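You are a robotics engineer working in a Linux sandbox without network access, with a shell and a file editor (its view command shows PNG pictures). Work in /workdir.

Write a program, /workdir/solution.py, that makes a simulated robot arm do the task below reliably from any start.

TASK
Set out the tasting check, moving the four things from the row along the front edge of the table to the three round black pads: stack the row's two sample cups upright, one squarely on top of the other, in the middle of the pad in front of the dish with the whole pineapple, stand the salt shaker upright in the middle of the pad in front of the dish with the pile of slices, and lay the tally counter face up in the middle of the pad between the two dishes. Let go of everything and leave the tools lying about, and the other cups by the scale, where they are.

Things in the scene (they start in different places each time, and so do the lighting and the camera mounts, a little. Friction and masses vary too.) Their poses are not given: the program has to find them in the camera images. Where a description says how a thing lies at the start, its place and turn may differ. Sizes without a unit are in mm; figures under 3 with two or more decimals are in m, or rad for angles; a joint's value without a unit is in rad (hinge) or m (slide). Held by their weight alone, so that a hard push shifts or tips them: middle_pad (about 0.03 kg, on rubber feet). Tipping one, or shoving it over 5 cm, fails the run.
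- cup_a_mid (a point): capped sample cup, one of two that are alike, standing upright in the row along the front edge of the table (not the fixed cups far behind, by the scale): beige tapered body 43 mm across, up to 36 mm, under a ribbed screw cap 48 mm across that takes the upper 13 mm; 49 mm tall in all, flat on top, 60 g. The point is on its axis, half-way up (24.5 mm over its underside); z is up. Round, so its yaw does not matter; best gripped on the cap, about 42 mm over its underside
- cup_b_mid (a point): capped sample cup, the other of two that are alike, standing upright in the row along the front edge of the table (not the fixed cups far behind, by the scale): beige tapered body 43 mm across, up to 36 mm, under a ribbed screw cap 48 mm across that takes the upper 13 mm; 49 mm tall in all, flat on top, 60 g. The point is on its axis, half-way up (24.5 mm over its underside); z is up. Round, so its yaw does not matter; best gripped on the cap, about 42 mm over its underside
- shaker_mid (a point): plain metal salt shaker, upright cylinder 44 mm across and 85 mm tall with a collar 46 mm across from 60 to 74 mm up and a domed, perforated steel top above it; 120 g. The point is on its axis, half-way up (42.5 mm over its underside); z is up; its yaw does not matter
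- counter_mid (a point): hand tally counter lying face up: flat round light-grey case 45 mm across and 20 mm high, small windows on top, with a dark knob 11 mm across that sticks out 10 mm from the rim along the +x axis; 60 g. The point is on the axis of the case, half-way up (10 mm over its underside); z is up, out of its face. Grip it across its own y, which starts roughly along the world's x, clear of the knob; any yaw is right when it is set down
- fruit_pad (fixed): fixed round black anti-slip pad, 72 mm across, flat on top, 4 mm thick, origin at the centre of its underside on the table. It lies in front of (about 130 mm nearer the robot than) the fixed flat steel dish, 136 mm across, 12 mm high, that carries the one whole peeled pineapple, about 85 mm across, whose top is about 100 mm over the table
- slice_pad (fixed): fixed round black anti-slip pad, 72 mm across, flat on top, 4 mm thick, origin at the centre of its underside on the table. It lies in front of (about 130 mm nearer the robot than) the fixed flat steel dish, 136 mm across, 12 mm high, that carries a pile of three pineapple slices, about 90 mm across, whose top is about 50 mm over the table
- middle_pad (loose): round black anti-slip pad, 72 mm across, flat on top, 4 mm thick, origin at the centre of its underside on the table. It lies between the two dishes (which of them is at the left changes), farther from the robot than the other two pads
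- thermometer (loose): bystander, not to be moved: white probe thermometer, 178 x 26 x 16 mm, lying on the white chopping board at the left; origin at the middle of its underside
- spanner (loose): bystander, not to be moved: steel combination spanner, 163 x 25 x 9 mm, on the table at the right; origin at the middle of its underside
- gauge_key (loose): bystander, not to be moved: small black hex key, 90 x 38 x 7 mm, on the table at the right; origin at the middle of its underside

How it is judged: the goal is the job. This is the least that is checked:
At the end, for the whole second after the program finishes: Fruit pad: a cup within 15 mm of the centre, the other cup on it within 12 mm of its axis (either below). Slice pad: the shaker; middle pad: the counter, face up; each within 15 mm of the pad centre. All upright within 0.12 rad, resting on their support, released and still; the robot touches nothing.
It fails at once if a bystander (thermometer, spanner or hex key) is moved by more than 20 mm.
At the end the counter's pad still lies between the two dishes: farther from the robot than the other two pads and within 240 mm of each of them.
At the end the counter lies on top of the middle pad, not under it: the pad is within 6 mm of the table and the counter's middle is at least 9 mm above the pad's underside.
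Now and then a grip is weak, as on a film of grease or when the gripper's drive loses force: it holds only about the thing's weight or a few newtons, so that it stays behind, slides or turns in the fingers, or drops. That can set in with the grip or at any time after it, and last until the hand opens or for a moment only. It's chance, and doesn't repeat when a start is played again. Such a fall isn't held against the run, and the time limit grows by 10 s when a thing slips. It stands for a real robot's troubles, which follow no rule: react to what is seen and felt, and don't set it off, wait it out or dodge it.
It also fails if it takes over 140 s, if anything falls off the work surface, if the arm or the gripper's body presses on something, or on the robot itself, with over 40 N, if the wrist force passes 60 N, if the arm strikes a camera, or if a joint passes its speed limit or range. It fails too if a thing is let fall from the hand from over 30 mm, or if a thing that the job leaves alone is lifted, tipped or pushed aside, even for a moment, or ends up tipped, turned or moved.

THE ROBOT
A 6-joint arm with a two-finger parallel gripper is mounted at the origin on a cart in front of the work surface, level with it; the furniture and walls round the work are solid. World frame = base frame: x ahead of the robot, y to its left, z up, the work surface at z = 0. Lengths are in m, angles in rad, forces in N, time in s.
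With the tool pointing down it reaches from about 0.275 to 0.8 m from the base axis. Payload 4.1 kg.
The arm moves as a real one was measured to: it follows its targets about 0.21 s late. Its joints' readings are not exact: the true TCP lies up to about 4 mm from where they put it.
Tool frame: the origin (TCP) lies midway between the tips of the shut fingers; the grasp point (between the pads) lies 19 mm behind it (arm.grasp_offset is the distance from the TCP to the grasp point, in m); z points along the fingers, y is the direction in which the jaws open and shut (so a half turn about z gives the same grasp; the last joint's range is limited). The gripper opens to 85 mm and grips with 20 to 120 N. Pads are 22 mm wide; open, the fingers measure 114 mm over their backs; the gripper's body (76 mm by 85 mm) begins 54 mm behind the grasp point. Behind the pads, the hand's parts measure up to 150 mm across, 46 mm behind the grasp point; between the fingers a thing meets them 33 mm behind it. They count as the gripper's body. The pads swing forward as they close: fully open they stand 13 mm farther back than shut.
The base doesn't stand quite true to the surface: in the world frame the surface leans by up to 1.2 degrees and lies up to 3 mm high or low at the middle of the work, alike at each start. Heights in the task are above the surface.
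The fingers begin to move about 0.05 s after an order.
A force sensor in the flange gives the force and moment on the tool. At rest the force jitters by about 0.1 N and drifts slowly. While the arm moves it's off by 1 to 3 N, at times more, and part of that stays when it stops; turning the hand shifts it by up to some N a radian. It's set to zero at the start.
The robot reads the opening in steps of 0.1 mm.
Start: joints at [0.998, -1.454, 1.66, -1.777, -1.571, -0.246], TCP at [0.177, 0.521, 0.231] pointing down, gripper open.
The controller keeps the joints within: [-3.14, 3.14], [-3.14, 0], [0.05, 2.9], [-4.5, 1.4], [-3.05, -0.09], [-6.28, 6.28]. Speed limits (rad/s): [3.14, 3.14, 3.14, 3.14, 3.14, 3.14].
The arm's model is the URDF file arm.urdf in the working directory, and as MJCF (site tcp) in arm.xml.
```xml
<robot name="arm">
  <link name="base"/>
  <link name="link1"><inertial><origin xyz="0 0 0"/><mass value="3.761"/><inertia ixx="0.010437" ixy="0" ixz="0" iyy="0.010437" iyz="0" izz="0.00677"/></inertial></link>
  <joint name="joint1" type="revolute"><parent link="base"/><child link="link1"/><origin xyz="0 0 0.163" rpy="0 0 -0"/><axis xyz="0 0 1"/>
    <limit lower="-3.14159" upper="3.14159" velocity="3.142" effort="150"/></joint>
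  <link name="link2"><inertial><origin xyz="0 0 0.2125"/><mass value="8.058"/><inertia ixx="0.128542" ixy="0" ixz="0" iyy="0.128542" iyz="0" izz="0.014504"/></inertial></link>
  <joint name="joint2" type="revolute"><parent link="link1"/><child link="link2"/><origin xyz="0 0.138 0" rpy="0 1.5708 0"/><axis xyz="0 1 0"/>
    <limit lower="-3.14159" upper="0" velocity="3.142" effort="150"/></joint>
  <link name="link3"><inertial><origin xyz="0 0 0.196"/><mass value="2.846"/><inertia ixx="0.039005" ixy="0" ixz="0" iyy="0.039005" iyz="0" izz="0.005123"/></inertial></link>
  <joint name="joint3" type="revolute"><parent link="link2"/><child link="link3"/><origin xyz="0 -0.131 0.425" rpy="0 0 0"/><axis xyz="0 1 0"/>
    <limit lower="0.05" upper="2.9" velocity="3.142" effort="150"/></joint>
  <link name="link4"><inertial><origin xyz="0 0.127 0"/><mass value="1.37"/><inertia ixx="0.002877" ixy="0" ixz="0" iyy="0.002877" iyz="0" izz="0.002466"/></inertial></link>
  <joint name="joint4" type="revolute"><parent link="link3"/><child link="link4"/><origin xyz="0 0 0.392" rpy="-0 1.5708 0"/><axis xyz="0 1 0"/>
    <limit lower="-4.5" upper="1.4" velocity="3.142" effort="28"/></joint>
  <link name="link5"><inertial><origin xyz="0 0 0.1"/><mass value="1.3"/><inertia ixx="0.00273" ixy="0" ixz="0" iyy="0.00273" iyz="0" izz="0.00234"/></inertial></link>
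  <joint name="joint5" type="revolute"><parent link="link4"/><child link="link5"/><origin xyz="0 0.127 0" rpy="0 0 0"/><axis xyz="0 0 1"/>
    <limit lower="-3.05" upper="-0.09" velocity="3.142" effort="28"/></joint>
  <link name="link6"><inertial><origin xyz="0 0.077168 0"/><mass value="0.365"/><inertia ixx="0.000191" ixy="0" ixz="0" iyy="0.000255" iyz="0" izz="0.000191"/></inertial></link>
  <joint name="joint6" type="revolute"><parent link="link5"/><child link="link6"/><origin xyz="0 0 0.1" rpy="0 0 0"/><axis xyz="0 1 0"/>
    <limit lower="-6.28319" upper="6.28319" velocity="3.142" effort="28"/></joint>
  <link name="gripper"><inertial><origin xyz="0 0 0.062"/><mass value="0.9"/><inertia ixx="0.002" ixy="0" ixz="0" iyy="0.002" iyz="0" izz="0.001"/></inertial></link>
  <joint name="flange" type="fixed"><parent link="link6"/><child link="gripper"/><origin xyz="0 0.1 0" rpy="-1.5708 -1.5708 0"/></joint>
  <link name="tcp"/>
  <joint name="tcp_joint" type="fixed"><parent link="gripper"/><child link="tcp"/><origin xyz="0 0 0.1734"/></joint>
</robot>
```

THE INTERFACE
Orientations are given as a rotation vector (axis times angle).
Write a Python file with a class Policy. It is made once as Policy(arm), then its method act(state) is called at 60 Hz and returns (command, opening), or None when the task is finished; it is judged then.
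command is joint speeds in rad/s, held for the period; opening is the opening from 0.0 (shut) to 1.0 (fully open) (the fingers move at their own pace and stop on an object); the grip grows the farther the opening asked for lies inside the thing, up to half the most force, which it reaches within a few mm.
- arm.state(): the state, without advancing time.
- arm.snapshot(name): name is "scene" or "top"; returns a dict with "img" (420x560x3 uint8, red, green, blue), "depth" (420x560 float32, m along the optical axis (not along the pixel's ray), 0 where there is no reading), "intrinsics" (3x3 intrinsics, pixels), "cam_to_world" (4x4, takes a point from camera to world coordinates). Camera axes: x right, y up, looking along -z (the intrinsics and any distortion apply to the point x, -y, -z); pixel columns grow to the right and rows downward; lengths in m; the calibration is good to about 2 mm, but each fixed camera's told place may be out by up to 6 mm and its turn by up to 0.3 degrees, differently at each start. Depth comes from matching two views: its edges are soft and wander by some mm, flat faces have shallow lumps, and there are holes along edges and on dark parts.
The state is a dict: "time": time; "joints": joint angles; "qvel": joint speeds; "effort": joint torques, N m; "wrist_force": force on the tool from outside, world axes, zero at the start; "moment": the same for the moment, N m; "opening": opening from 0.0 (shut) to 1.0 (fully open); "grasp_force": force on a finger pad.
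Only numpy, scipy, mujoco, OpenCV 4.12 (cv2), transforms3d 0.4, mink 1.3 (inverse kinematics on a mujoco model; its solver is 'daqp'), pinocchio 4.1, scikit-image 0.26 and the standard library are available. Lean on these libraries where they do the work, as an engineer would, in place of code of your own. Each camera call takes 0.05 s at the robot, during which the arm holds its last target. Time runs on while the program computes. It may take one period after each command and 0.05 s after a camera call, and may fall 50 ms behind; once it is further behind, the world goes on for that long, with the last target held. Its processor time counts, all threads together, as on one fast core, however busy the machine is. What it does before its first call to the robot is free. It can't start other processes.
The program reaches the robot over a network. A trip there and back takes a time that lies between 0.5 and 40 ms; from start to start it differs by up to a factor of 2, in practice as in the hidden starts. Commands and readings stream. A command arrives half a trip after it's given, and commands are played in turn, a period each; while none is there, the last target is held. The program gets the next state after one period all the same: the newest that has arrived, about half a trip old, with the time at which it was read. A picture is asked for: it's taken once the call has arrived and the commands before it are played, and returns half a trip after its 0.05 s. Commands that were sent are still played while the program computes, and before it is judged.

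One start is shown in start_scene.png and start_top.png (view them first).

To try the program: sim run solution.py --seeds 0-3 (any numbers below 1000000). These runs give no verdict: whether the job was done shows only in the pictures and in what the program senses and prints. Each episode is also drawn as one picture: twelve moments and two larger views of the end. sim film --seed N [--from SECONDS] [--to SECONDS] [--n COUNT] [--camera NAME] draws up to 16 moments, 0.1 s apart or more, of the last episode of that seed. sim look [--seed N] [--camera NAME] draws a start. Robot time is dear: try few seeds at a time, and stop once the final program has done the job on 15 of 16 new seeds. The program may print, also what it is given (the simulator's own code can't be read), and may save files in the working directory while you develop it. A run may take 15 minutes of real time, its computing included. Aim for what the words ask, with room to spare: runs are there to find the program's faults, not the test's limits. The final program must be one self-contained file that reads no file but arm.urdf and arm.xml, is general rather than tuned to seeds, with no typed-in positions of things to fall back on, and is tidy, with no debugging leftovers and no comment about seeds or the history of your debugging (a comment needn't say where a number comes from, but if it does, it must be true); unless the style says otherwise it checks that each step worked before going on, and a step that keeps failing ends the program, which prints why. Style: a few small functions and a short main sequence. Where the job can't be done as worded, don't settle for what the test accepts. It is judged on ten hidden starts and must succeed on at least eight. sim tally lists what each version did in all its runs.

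View /workdir/start_scene.png

View /workdir/start_top.png

```bash
cd /workdir; ls -la; cat arm.xml; sim --help; nproc
```

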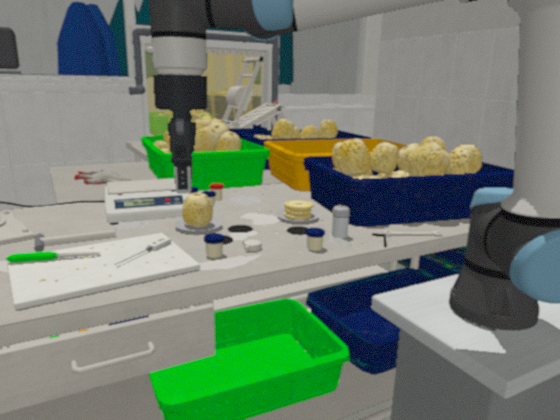

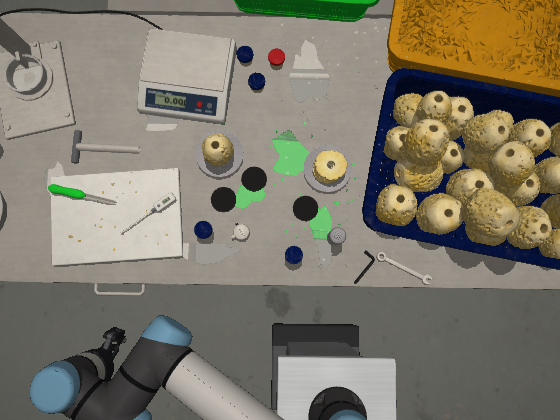

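```text
total 708
drwxr-xr-x  3 agent agent   4096 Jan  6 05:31 .
drwxr-xr-x 23 root  root    4096 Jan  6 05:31 ..
-rw-r--r--  1 agent agent   2853 Jan  1  1970 arm.urdf
-rw-r--r--  1 agent agent   1908 Jan  1  1970 arm.xml
drwxr-xr-x  2 agent agent   4096 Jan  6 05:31 pics
-rw-r--r--  1 agent agent 388156 Jan  1  1970 start_scene.png
-rw-r--r--  1 agent agent 312747 Jan  1  1970 start_top.png
<mujoco model="arm">
  <compiler angle="radian" eulerseq="XYZ"/>
  <worldbody>
    <body name="link1" pos="0 0 0.163" euler="0 0 -0">
      <joint name="joint1" axis="0 0 1" range="-3.14159 3.14159" armature="2.92"/>
      <inertial pos="0 0 0" mass="3.761" fullinertia="0.010437 0.010437 0.00677 0 0 0"/>
      <body name="link2" pos="0 0.138 0" euler="0 1.5708 0">
        <joint name="joint2" axis="0 1 0" range="-3.14159 0" armature="2.92"/>
        <inertial pos="0 0 0.2125" mass="8.058" fullinertia="0.128542 0.128542 0.014504 0 0 0"/>
        <body name="link3" pos="0 -0.131 0.425" euler="0 0 0">
          <joint name="joint3" axis="0 1 0" range="0.05 2.9" armature="2.59"/>
          <inertial pos="0 0 0.196" mass="2.846" fullinertia="0.039005 0.039005 0.005123 0 0 0"/>
          <body name="link4" pos="0 0 0.392" euler="-0 1.5708 0">
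            <joint name="joint4" axis="0 1 0" range="-4.5 1.4" armature="0.302"/>
            <inertial pos="0 0.127 0" mass="1.37" fullinertia="0.002877 0.002877 0.002466 0 0 0"/>
            <body name="link5" pos="0 0.127 0" euler="0 0 0">
              <joint name="joint5" axis="0 0 1" range="-3.05 -0.09" armature="0.297"/>
              <inertial pos="0 0 0.1" mass="1.3" fullinertia="0.00273 0.00273 0.00234 0 0 0"/>
              <body name="link6" pos="0 0 0.1" euler="0 0 0">
                <joint name="joint6" axis="0 1 0" range="-6.28319 6.28319" armature="0.292"/>
                <inertial pos="0 0.077168 0" mass="0.365" fullinertia="0.000191 0.000255 0.000191 0 0 0"/>
                <body name="gripper" pos="0 0.1 0" euler="-1.5708 -1.5708 0">
                  <inertial pos="0 0 0.062" mass="0.9" diaginertia="0.002 0.002 0.001"/>
                  <site name="tcp" pos="0 0 0.1734"/>
                </body>
              </body>
            </body>
          </body>
        </body>
      </body>
    </body>
  </worldbody>
</mujoco>usage: sim [-h] {run,look,film,tally} ...

positional arguments:
  {run,look,film,tally}

options:
  -h, --help            show this help message and exit
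4
```

```bash
cd /workdir; sim run --help; sim look --help; sim film --help; sim tally --help; ls pics; python -c "import sys; print(sys.version)"; pip list 2>/dev/null
```

```text
usage: sim run [-h] [--seeds SEEDS] [--film] program

positional arguments:
  program

options:
  -h, --help     show this help message and exit
  --seeds SEEDS
  --film
usage: sim look [-h] [--seed SEED] [--camera CAMERA]

options:
  -h, --help       show this help message and exit
  --seed SEED
  --camera CAMERA
usage: sim film [-h] [--seed SEED] [--from START] [--to STOP] [--n N]
                [--camera CAMERA]

options:
  -h, --help       show this help message and exit
  --seed SEED
  --from START
  --to STOP
  --n N
  --camera CAMERA
usage: sim tally [-h] [program]

positional arguments:
  program

options:
  -h, --help  show this help message and exit
3.13.15 (main, Aug  5 2026, 12:25:43) [GCC 15.3.0]
```

```bash
cd /workdir; mkdir -p data; cat > grab.py <<'E'
import numpy as np, pickle, os, time
class Policy:
    def __init__(s, arm):
        s.arm=arm
        d={'top':[arm.snapshot('top') for _ in range(3)],'scene':[arm.snapshot('scene') for _ in range(3)],'state':arm.state()}
        n=len(os.listdir('data'))
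        pickle.dump(d,open(f'data/s{n}.pkl','wb'))
        print(n,d['state'],[a for a in dir(arm) if not a.startswith('_')],arm.grasp_offset)
    def act(s,st): return None
E
sim run grab.py --seeds 0-7; ls data pics
```

```text
seed 0: ran (1.83 s)
  peaks (forces smoothed over 0.04 s; joint_speed as a share of its limit): {'wrist_N': 0.04, 'joint_speed': 0.0}
  printed:
    3 {'time': 0.5167, 'joints': array([ 0.997908, -1.4535  ,  1.659996, -1.777296, -1.5708  , -0.246096]), 'qvel': array([ 0.0003187 , -0.00060951, -0.00104453,  0.00036044, -0.00021166,
            0.00067548]), 'effort': array([ 6.57295671e-01, -2.83922000e+01, -2.26395348e+01, -2.50441372e+00,
            2.63902502e-02,  7.31434723e-03]), 'wrist_force': array([ 0.31044282, -0.15329758, -0.0090648 ]), 'moment': array([0.00140969, 0.00248708, 0.00059979]), 'grasp_force': 0.0, 'opening': 0.9998360655737705} ['Unreachable', 'grasp_offset', 'snapshot', 'state'] 0.0187
seed 1: ran (1.75 s)
  peaks (forces smoothed over 0.04 s; joint_speed as a share of its limit): {'wrist_N': 0.04, 'joint_speed': 0.0}
  printed:
    1 {'time': 0.4417, 'joints': array([ 0.997908, -1.4535  ,  1.659996, -1.777296, -1.5708  , -0.246096]), 'qvel': array([ 1.67177231e-03, -4.85509483e-05,  4.92409858e-04,  1.61667252e-04,
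           -8.76742641e-04,  3.17362577e-04]), 'effort': array([ 6.65281634e-01, -2.83867010e+01, -2.26429112e+01, -2.50145895e+00,
            3.82582349e-02, -6.90122923e-03]), 'wrist_force': array([-0.08277548, -0.25857808, -0.03839412]), 'moment': array([ 0.00470078, -0.00289493, -0.00174981]), 'grasp_force': 0.0, 'opening': 0.9998360655737705} ['Unreachable', 'grasp_offset', 'snapshot', 'state'] 0.0187
seed 2: ran (1.77 s)
  peaks (forces smoothed over 0.04 s; joint_speed as a share of its limit): {'wrist_N': 0.04, 'joint_speed': 0.0}
  printed:
    0 {'time': 0.4667, 'joints': array([ 0.997908, -1.4535  ,  1.659996, -1.777296, -1.5708  , -0.246108]), 'qvel': array([0.00082959, 0.00249038, 0.00118818, 0.00020549, 0.00135975,
           0.00012462]), 'effort': array([ 6.67506776e-01, -2.83943255e+01, -2.26316995e+01, -2.50484473e+00,
            2.71223867e-02, -1.29934437e-02]), 'wrist_force': array([ 0.23382763, -0.18971708,  0.03116816]), 'moment': array([-0.00097656, -0.00021459, -0.00377245]), 'grasp_force': 0.0, 'opening': 0.9998360655737705} ['Unreachable', 'grasp_offset', 'snapshot', 'state'] 0.0187
seed 3: ran (1.79 s)
  peaks (forces smoothed over 0.04 s; joint_speed as a share of its limit): {'wrist_N': 0.04, 'joint_speed': 0.0}
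  printed:
    2 {'time': 0.475, 'joints': array([ 0.997896, -1.4535  ,  1.660008, -1.777296, -1.5708  , -0.246096]), 'qvel': array([-2.49899869e-04,  2.81816408e-04, -6.81500611e-04, -7.28884014e-04,
            3.41934519e-06,  5.84785093e-04]), 'effort': array([ 6.65725700e-01, -2.83994497e+01, -2.26452237e+01, -2.49850781e+00,
            2.76779159e-02,  4.40189601e-03]), 'wrist_force': array([ 0.34316177, -0.31803428,  0.2314892 ]), 'moment': array([-0.00263709, -0.00557007, -0.00145215]), 'grasp_force': 0.0, 'opening': 0.9998360655737705} ['Unreachable', 'grasp_offset', 'snapshot', 'state'] 0.0187
seed 4: ran (1.78 s)
  peaks (forces smoothed over 0.04 s; joint_speed as a share of its limit): {'wrist_N': 0.04, 'joint_speed': 0.0}
  printed:
    4 {'time': 0.4667, 'joints': array([ 0.997896, -1.4535  ,  1.659996, -1.777308, -1.5708  , -0.246096]), 'qvel': array([ 0.0002168 ,  0.0003792 ,  0.00194104, -0.00113529,  0.0011637 ,
           -0.00105852]), 'effort': array([ 6.62281598e-01, -2.83823733e+01, -2.26269463e+01, -2.49198196e+00,
            3.05127122e-02,  7.84401307e-04]), 'wrist_force': array([0.20443556, 0.25047288, 0.0708627 ]), 'moment': array([-0.00275401, -0.00305751,  0.00172281]), 'grasp_force': 0.0, 'opening': 0.9998360655737705} ['Unreachable', 'grasp_offset', 'snapshot', 'state'] 0.0187
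seed 5: ran (1.76 s)
  peaks (forces smoothed over 0.04 s; joint_speed as a share of its limit): {'wrist_N': 0.04, 'joint_speed': 0.0}
  printed:
    6 {'time': 0.45, 'joints': array([ 0.997896, -1.4535  ,  1.660008, -1.777296, -1.5708  , -0.246108]), 'qvel': array([ 4.05225631e-05,  1.24085048e-04, -1.24886382e-03,  1.28036211e-03,
           -1.90559033e-03,  1.73991456e-03]), 'effort': array([ 6.54951675e-01, -2.83909012e+01, -2.26288286e+01, -2.50194068e+00,
            4.60826502e-02,  2.00824353e-02]), 'wrist_force': array([-0.28457218,  0.05156397,  0.1157273 ]), 'moment': array([-3.77631545e-03, -6.01744136e-06, -1.24530108e-03]), 'grasp_force': 0.0, 'opening': 0.9998360655737705} ['Unreachable', 'grasp_offset', 'snapshot', 'state'] 0.0187
seed 6: ran (1.82 s)
  peaks (forces smoothed over 0.04 s; joint_speed as a share of its limit): {'wrist_N': 0.04, 'joint_speed': 0.0}
  printed:
    5 {'time': 0.5, 'joints': array([ 0.997896, -1.4535  ,  1.660008, -1.777296, -1.5708  , -0.246096]), 'qvel': array([-0.00031796,  0.00092536,  0.00024465, -0.00053219, -0.0001121 ,
           -0.00029886]), 'effort': array([ 6.66663621e-01, -2.83908260e+01, -2.26393995e+01, -2.49948761e+00,
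            3.23560898e-02, -2.53805525e-03]), 'wrist_force': array([ 0.0599836 , -0.16327946,  0.2266572 ]), 'moment': array([0.00336536, 0.0072568 , 0.00126665]), 'grasp_force': 0.0, 'opening': 0.9998360655737705} ['Unreachable', 'grasp_offset', 'snapshot', 'state'] 0.0187
seed 7: ran (1.78 s)
  peaks (forces smoothed over 0.04 s; joint_speed as a share of its limit): {'wrist_N': 0.04, 'joint_speed': 0.0}
  printed:
    7 {'time': 0.4667, 'joints': array([ 0.997896, -1.4535  ,  1.659996, -1.777308, -1.5708  , -0.246108]), 'qvel': array([-0.00117411,  0.00125034,  0.0005992 , -0.00130357,  0.0003764 ,
            0.00038624]), 'effort': array([ 6.55618703e-01, -2.83891386e+01, -2.26414074e+01, -2.51188061e+00,
            2.47258910e-02,  1.38936748e-02]), 'wrist_force': array([ 0.19518037, -0.09358769, -0.04746722]), 'moment': array([0.00590609, 0.00157695, 0.00155666]), 'grasp_force': 0.0, 'opening': 0.9998360655737705} ['Unreachable', 'grasp_offset', 'snapshot', 'state'] 0.0187
8 run
data:
s0.pkl
s1.pkl
s2.pkl
s3.pkl
s4.pkl
s5.pkl
s6.pkl
s7.pkl

pics:
```

```bash
cd /workdir; cat > v.py <<'E'
import pickle,numpy as np,cv2
np.set_printoptions(precision=4,suppress=True)
import matplotlib
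E
cat > v.py <<'E'
import pickle,numpy as np,cv2
np.set_printoptions(precision=4,suppress=True)
T=[];S=[];D=[]
for i in range(8):
    d=pickle.load(open(f'data/s{i}.pkl','rb'))
    t=d['top'][0]; s=d['scene'][0]
    if i<3: print(t.keys(),t['intrinsics'],t['cam_to_world'],s['intrinsics'],s['cam_to_world'],sep='\n')
    T.append(cv2.resize(t['img'][100:300,160:400],None,fx=2,fy=2,interpolation=cv2.INTER_CUBIC))
    S.append(cv2.resize(s['img'][160:290,150:390],None,fx=2,fy=2,interpolation=cv2.INTER_CUBIC))
g=lambda L:np.vstack([np.hstack(L[:4]),np.hstack(L[4:])])[...,::-1]
cv2.imwrite('t.png',g(T));cv2.imwrite('s.png',g(S))
E
python v.py
```

View /workdir/t.png

View /workdir/s.png

```text
dict_keys(['img', 'depth', 'intrinsics', 'cam_to_world'])
[[491.7443   0.     276.5041]
 [  0.     491.7443 211.4541]
 [  0.       0.       1.    ]]
[[-0.0291  0.9876 -0.1543  0.3159]
 [-0.9996 -0.0298 -0.0025  0.1822]
 [-0.0071  0.1541  0.988   1.3807]
 [ 0.      0.      0.      1.    ]]
[[443.3264   0.     276.9128]
 [  0.     443.3264 213.4333]
 [  0.       0.       1.    ]]
[[-0.4713  0.231  -0.8512 -0.467 ]
 [-0.882  -0.1323  0.4524  0.6912]
 [-0.0081  0.9639  0.266   0.3563]
 [ 0.      0.      0.      1.    ]]
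dict_keys(['img', 'depth', 'intrinsics', 'cam_to_world'])
[[491.7443   0.     276.5041]
 [  0.     491.7443 211.4541]
 [  0.       0.       1.    ]]
[[-0.0193  0.9908 -0.1337  0.3302]
 [-0.9998 -0.0185  0.0069  0.1898]
 [ 0.0043  0.1338  0.991   1.3521]
 [ 0.      0.      0.      1.    ]]
[[443.3264   0.     276.9128]
 [  0.     443.3264 213.4333]
 [  0.       0.       1.    ]]
[[-0.4623  0.2245 -0.8578 -0.4461]
 [-0.8866 -0.1331  0.443   0.7099]
 [-0.0147  0.9653  0.2606  0.3508]
 [ 0.      0.      0.      1.    ]]
dict_keys(['img', 'depth', 'intrinsics', 'cam_to_world'])
[[491.7443   0.     276.5041]
 [  0.     491.7443 211.4541]
 [  0.       0.       1.    ]]
[[-0.0123  0.9899 -0.1411  0.3312]
 [-0.9999 -0.0128 -0.0024  0.1818]
 [-0.0042  0.141   0.99    1.3759]
 [ 0.      0.      0.      1.    ]]
[[443.3264   0.     276.9128]
 [  0.     443.3264 213.4333]
 [  0.       0.       1.    ]]
[[-0.4555  0.2347 -0.8587 -0.4576]
 [-0.8901 -0.104   0.4437  0.7029]
 [ 0.0148  0.9665  0.2563  0.3608]
 [ 0.      0.      0.      1.    ]]
```

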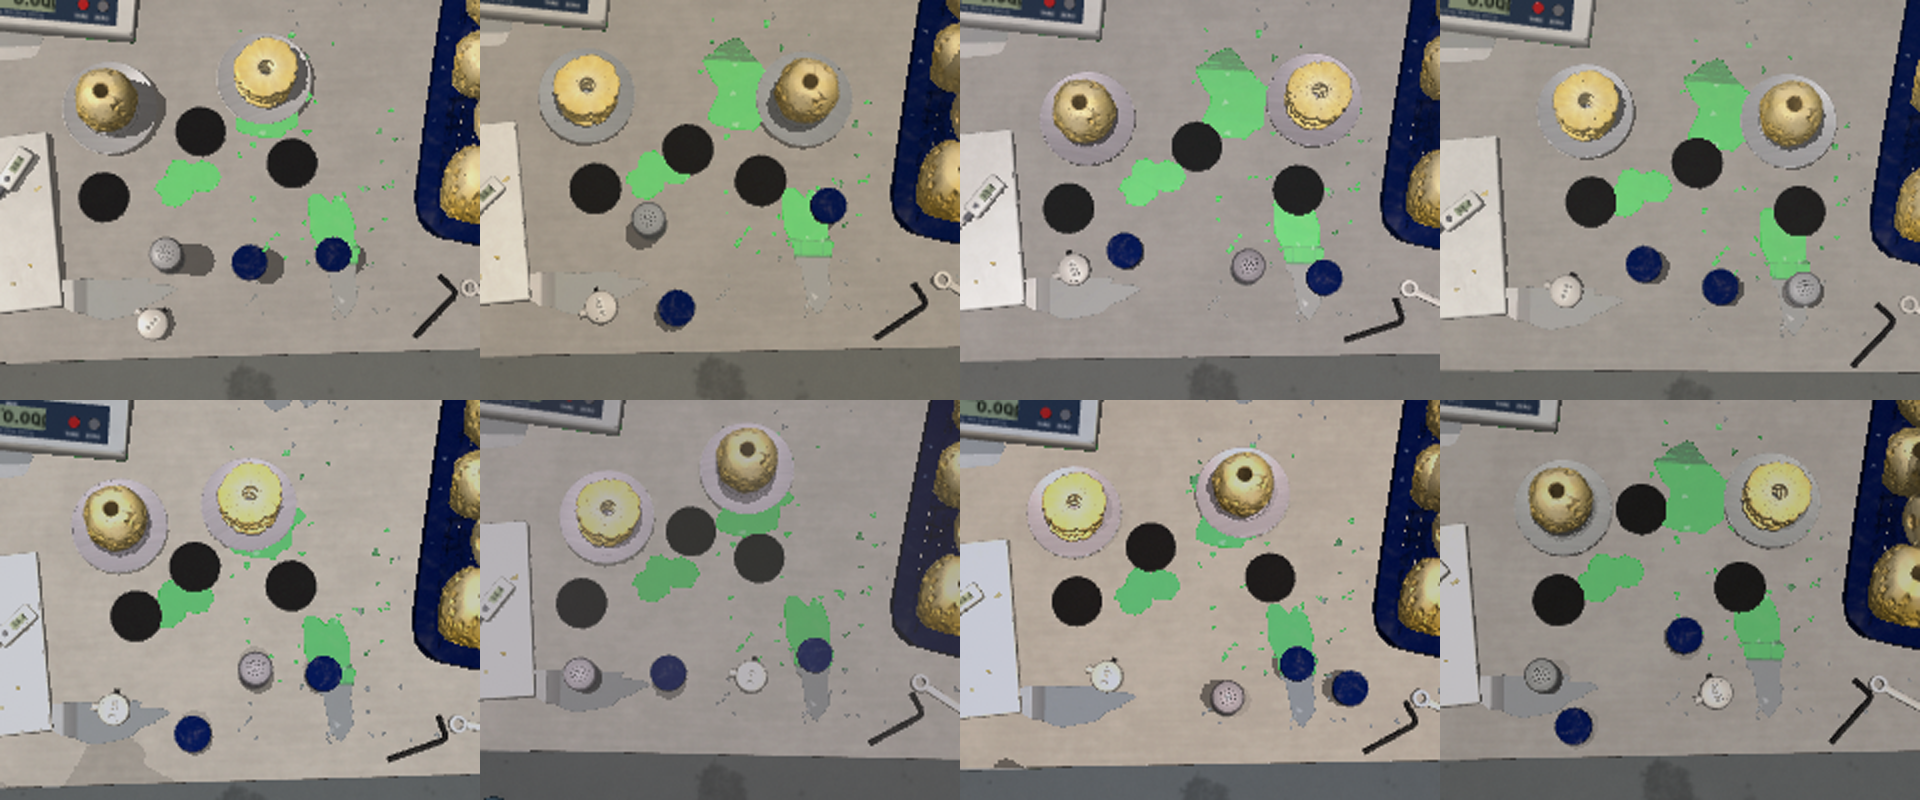

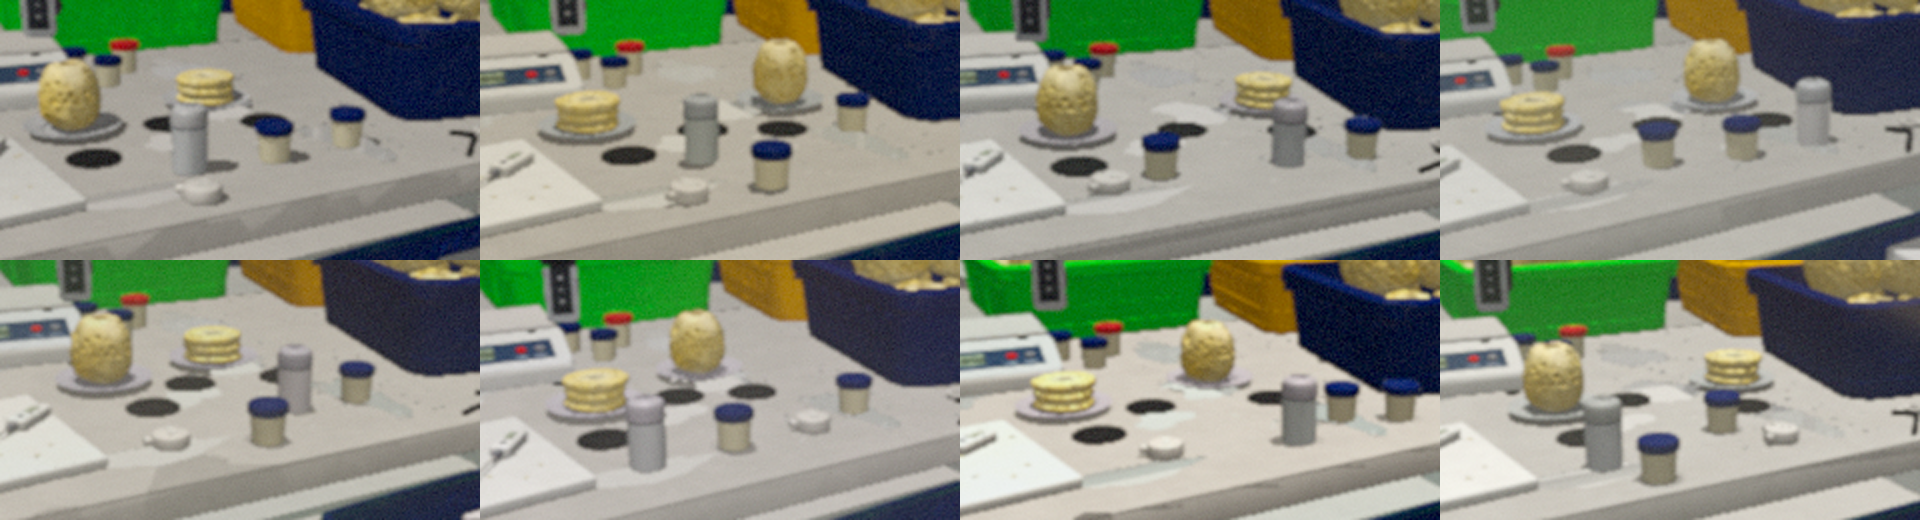

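```bash
cd /workdir; cat > v.py <<'E'
import pickle,numpy as np,cv2
np.set_printoptions(precision=4,suppress=True)
def cloud(s):
    K=s['intrinsics'];d=s['depth'];v,u=np.indices(d.shape)
    p=np.stack([(u-K[0,2])/K[0,0]*d,-(v-K[1,2])/K[1,1]*d,-d],-1)
    return p@s['cam_to_world'][:3,:3].T+s['cam_to_world'][:3,3]
def plane(P,ok):
    m=ok&(P[...,0]>.33)&(P[...,0]<.8)&(P[...,1]>-.1)&(P[...,1]<.4)&(abs(P[...,2])<.03)
    p=P[m];A=np.c_[p[:,:2]-[.55,.15],np.ones(len(p))];w=np.ones(len(p),bool)
    for t in (.01,.006,.004,.003,.003):
        c=np.linalg.lstsq(A[w],p[w,2],rcond=None)[0];w=abs(A@c-p[:,2])<t
    return c,(A@c-p[:,2])[w].std()
if __name__=='__main__':
  T=[];S=[]
  for i in range(8):
    d=pickle.load(open(f'data/s{i}.pkl','rb'))
    for n,L,sl in(('top',T,np.s_[100:300,160:400]),('scene',S,np.s_[160:290,150:390])):
        t=d[n][0];P=cloud(t);ok=t['depth']>0
        c,sd=plane(P,ok);print(i,n,c,sd, np.std((d[n][0]['depth']-d[n][1]['depth'])[ok&(d[n][1]['depth']>0)].clip(-.01,.01)))
        h=P[...,2]-(P[...,:2]-[.55,.15])@c[:2]-c[2]
        im=cv2.applyColorMap(((h+.01)/.11*255).clip(0,255).astype('u1'),cv2.COLORMAP_TURBO);im[~ok]=255
        L.append(cv2.resize(im[sl],None,fx=2,fy=2,interpolation=0))
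  g=lambda L:np.vstack([np.hstack(L[:4]),np.hstack(L[4:])])
  cv2.imwrite('t.png',np.vstack([g(T),g(S)]))
E
python v.py
```

View /workdir/t.png

```text
0 top [0.0233 0.0048 0.0003] 0.001655148298898983 0.0053108972
0 scene [ 0.025   0.0077 -0.0043] 0.0015353934310945877 0.005743165
1 top [ 0.0188  0.0049 -0.0004] 0.001647283696954844 0.005181065
1 scene [ 0.029   0.003  -0.0024] 0.0015466596597606805 0.0059217503
2 top [ 0.0213 -0.0028  0.0059] 0.0016565108609441954 0.0052357856
2 scene [ 0.0282 -0.0004  0.0039] 0.0015323061413431158 0.0058957585
3 top [0.0239 0.0015 0.0059] 0.0016474678901721863 0.005139122
3 scene [ 0.0195  0.0046 -0.0023] 0.0014440234794737075 0.005778139
4 top [0.0188 0.0033 0.0001] 0.0016505465735511358 0.005185207
4 scene [0.0225 0.0017 0.0012] 0.0014957864909698265 0.0058505507
5 top [ 0.0251 -0.0014  0.0074] 0.0016416637434677108 0.005275918
5 scene [ 0.0275 -0.0002  0.0071] 0.0015465654500273632 0.005854829
6 top [ 0.0207  0.0033 -0.0017] 0.001649918566604947 0.0052924226
6 scene [ 0.0239 -0.002   0.0025] 0.0015231276924181766 0.0059321406
7 top [0.0263 0.0029 0.0013] 0.0016424384587409339 0.005150398
7 scene [ 0.0254  0.0037 -0.0034] 0.0014761821808956948 0.0058141276
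```

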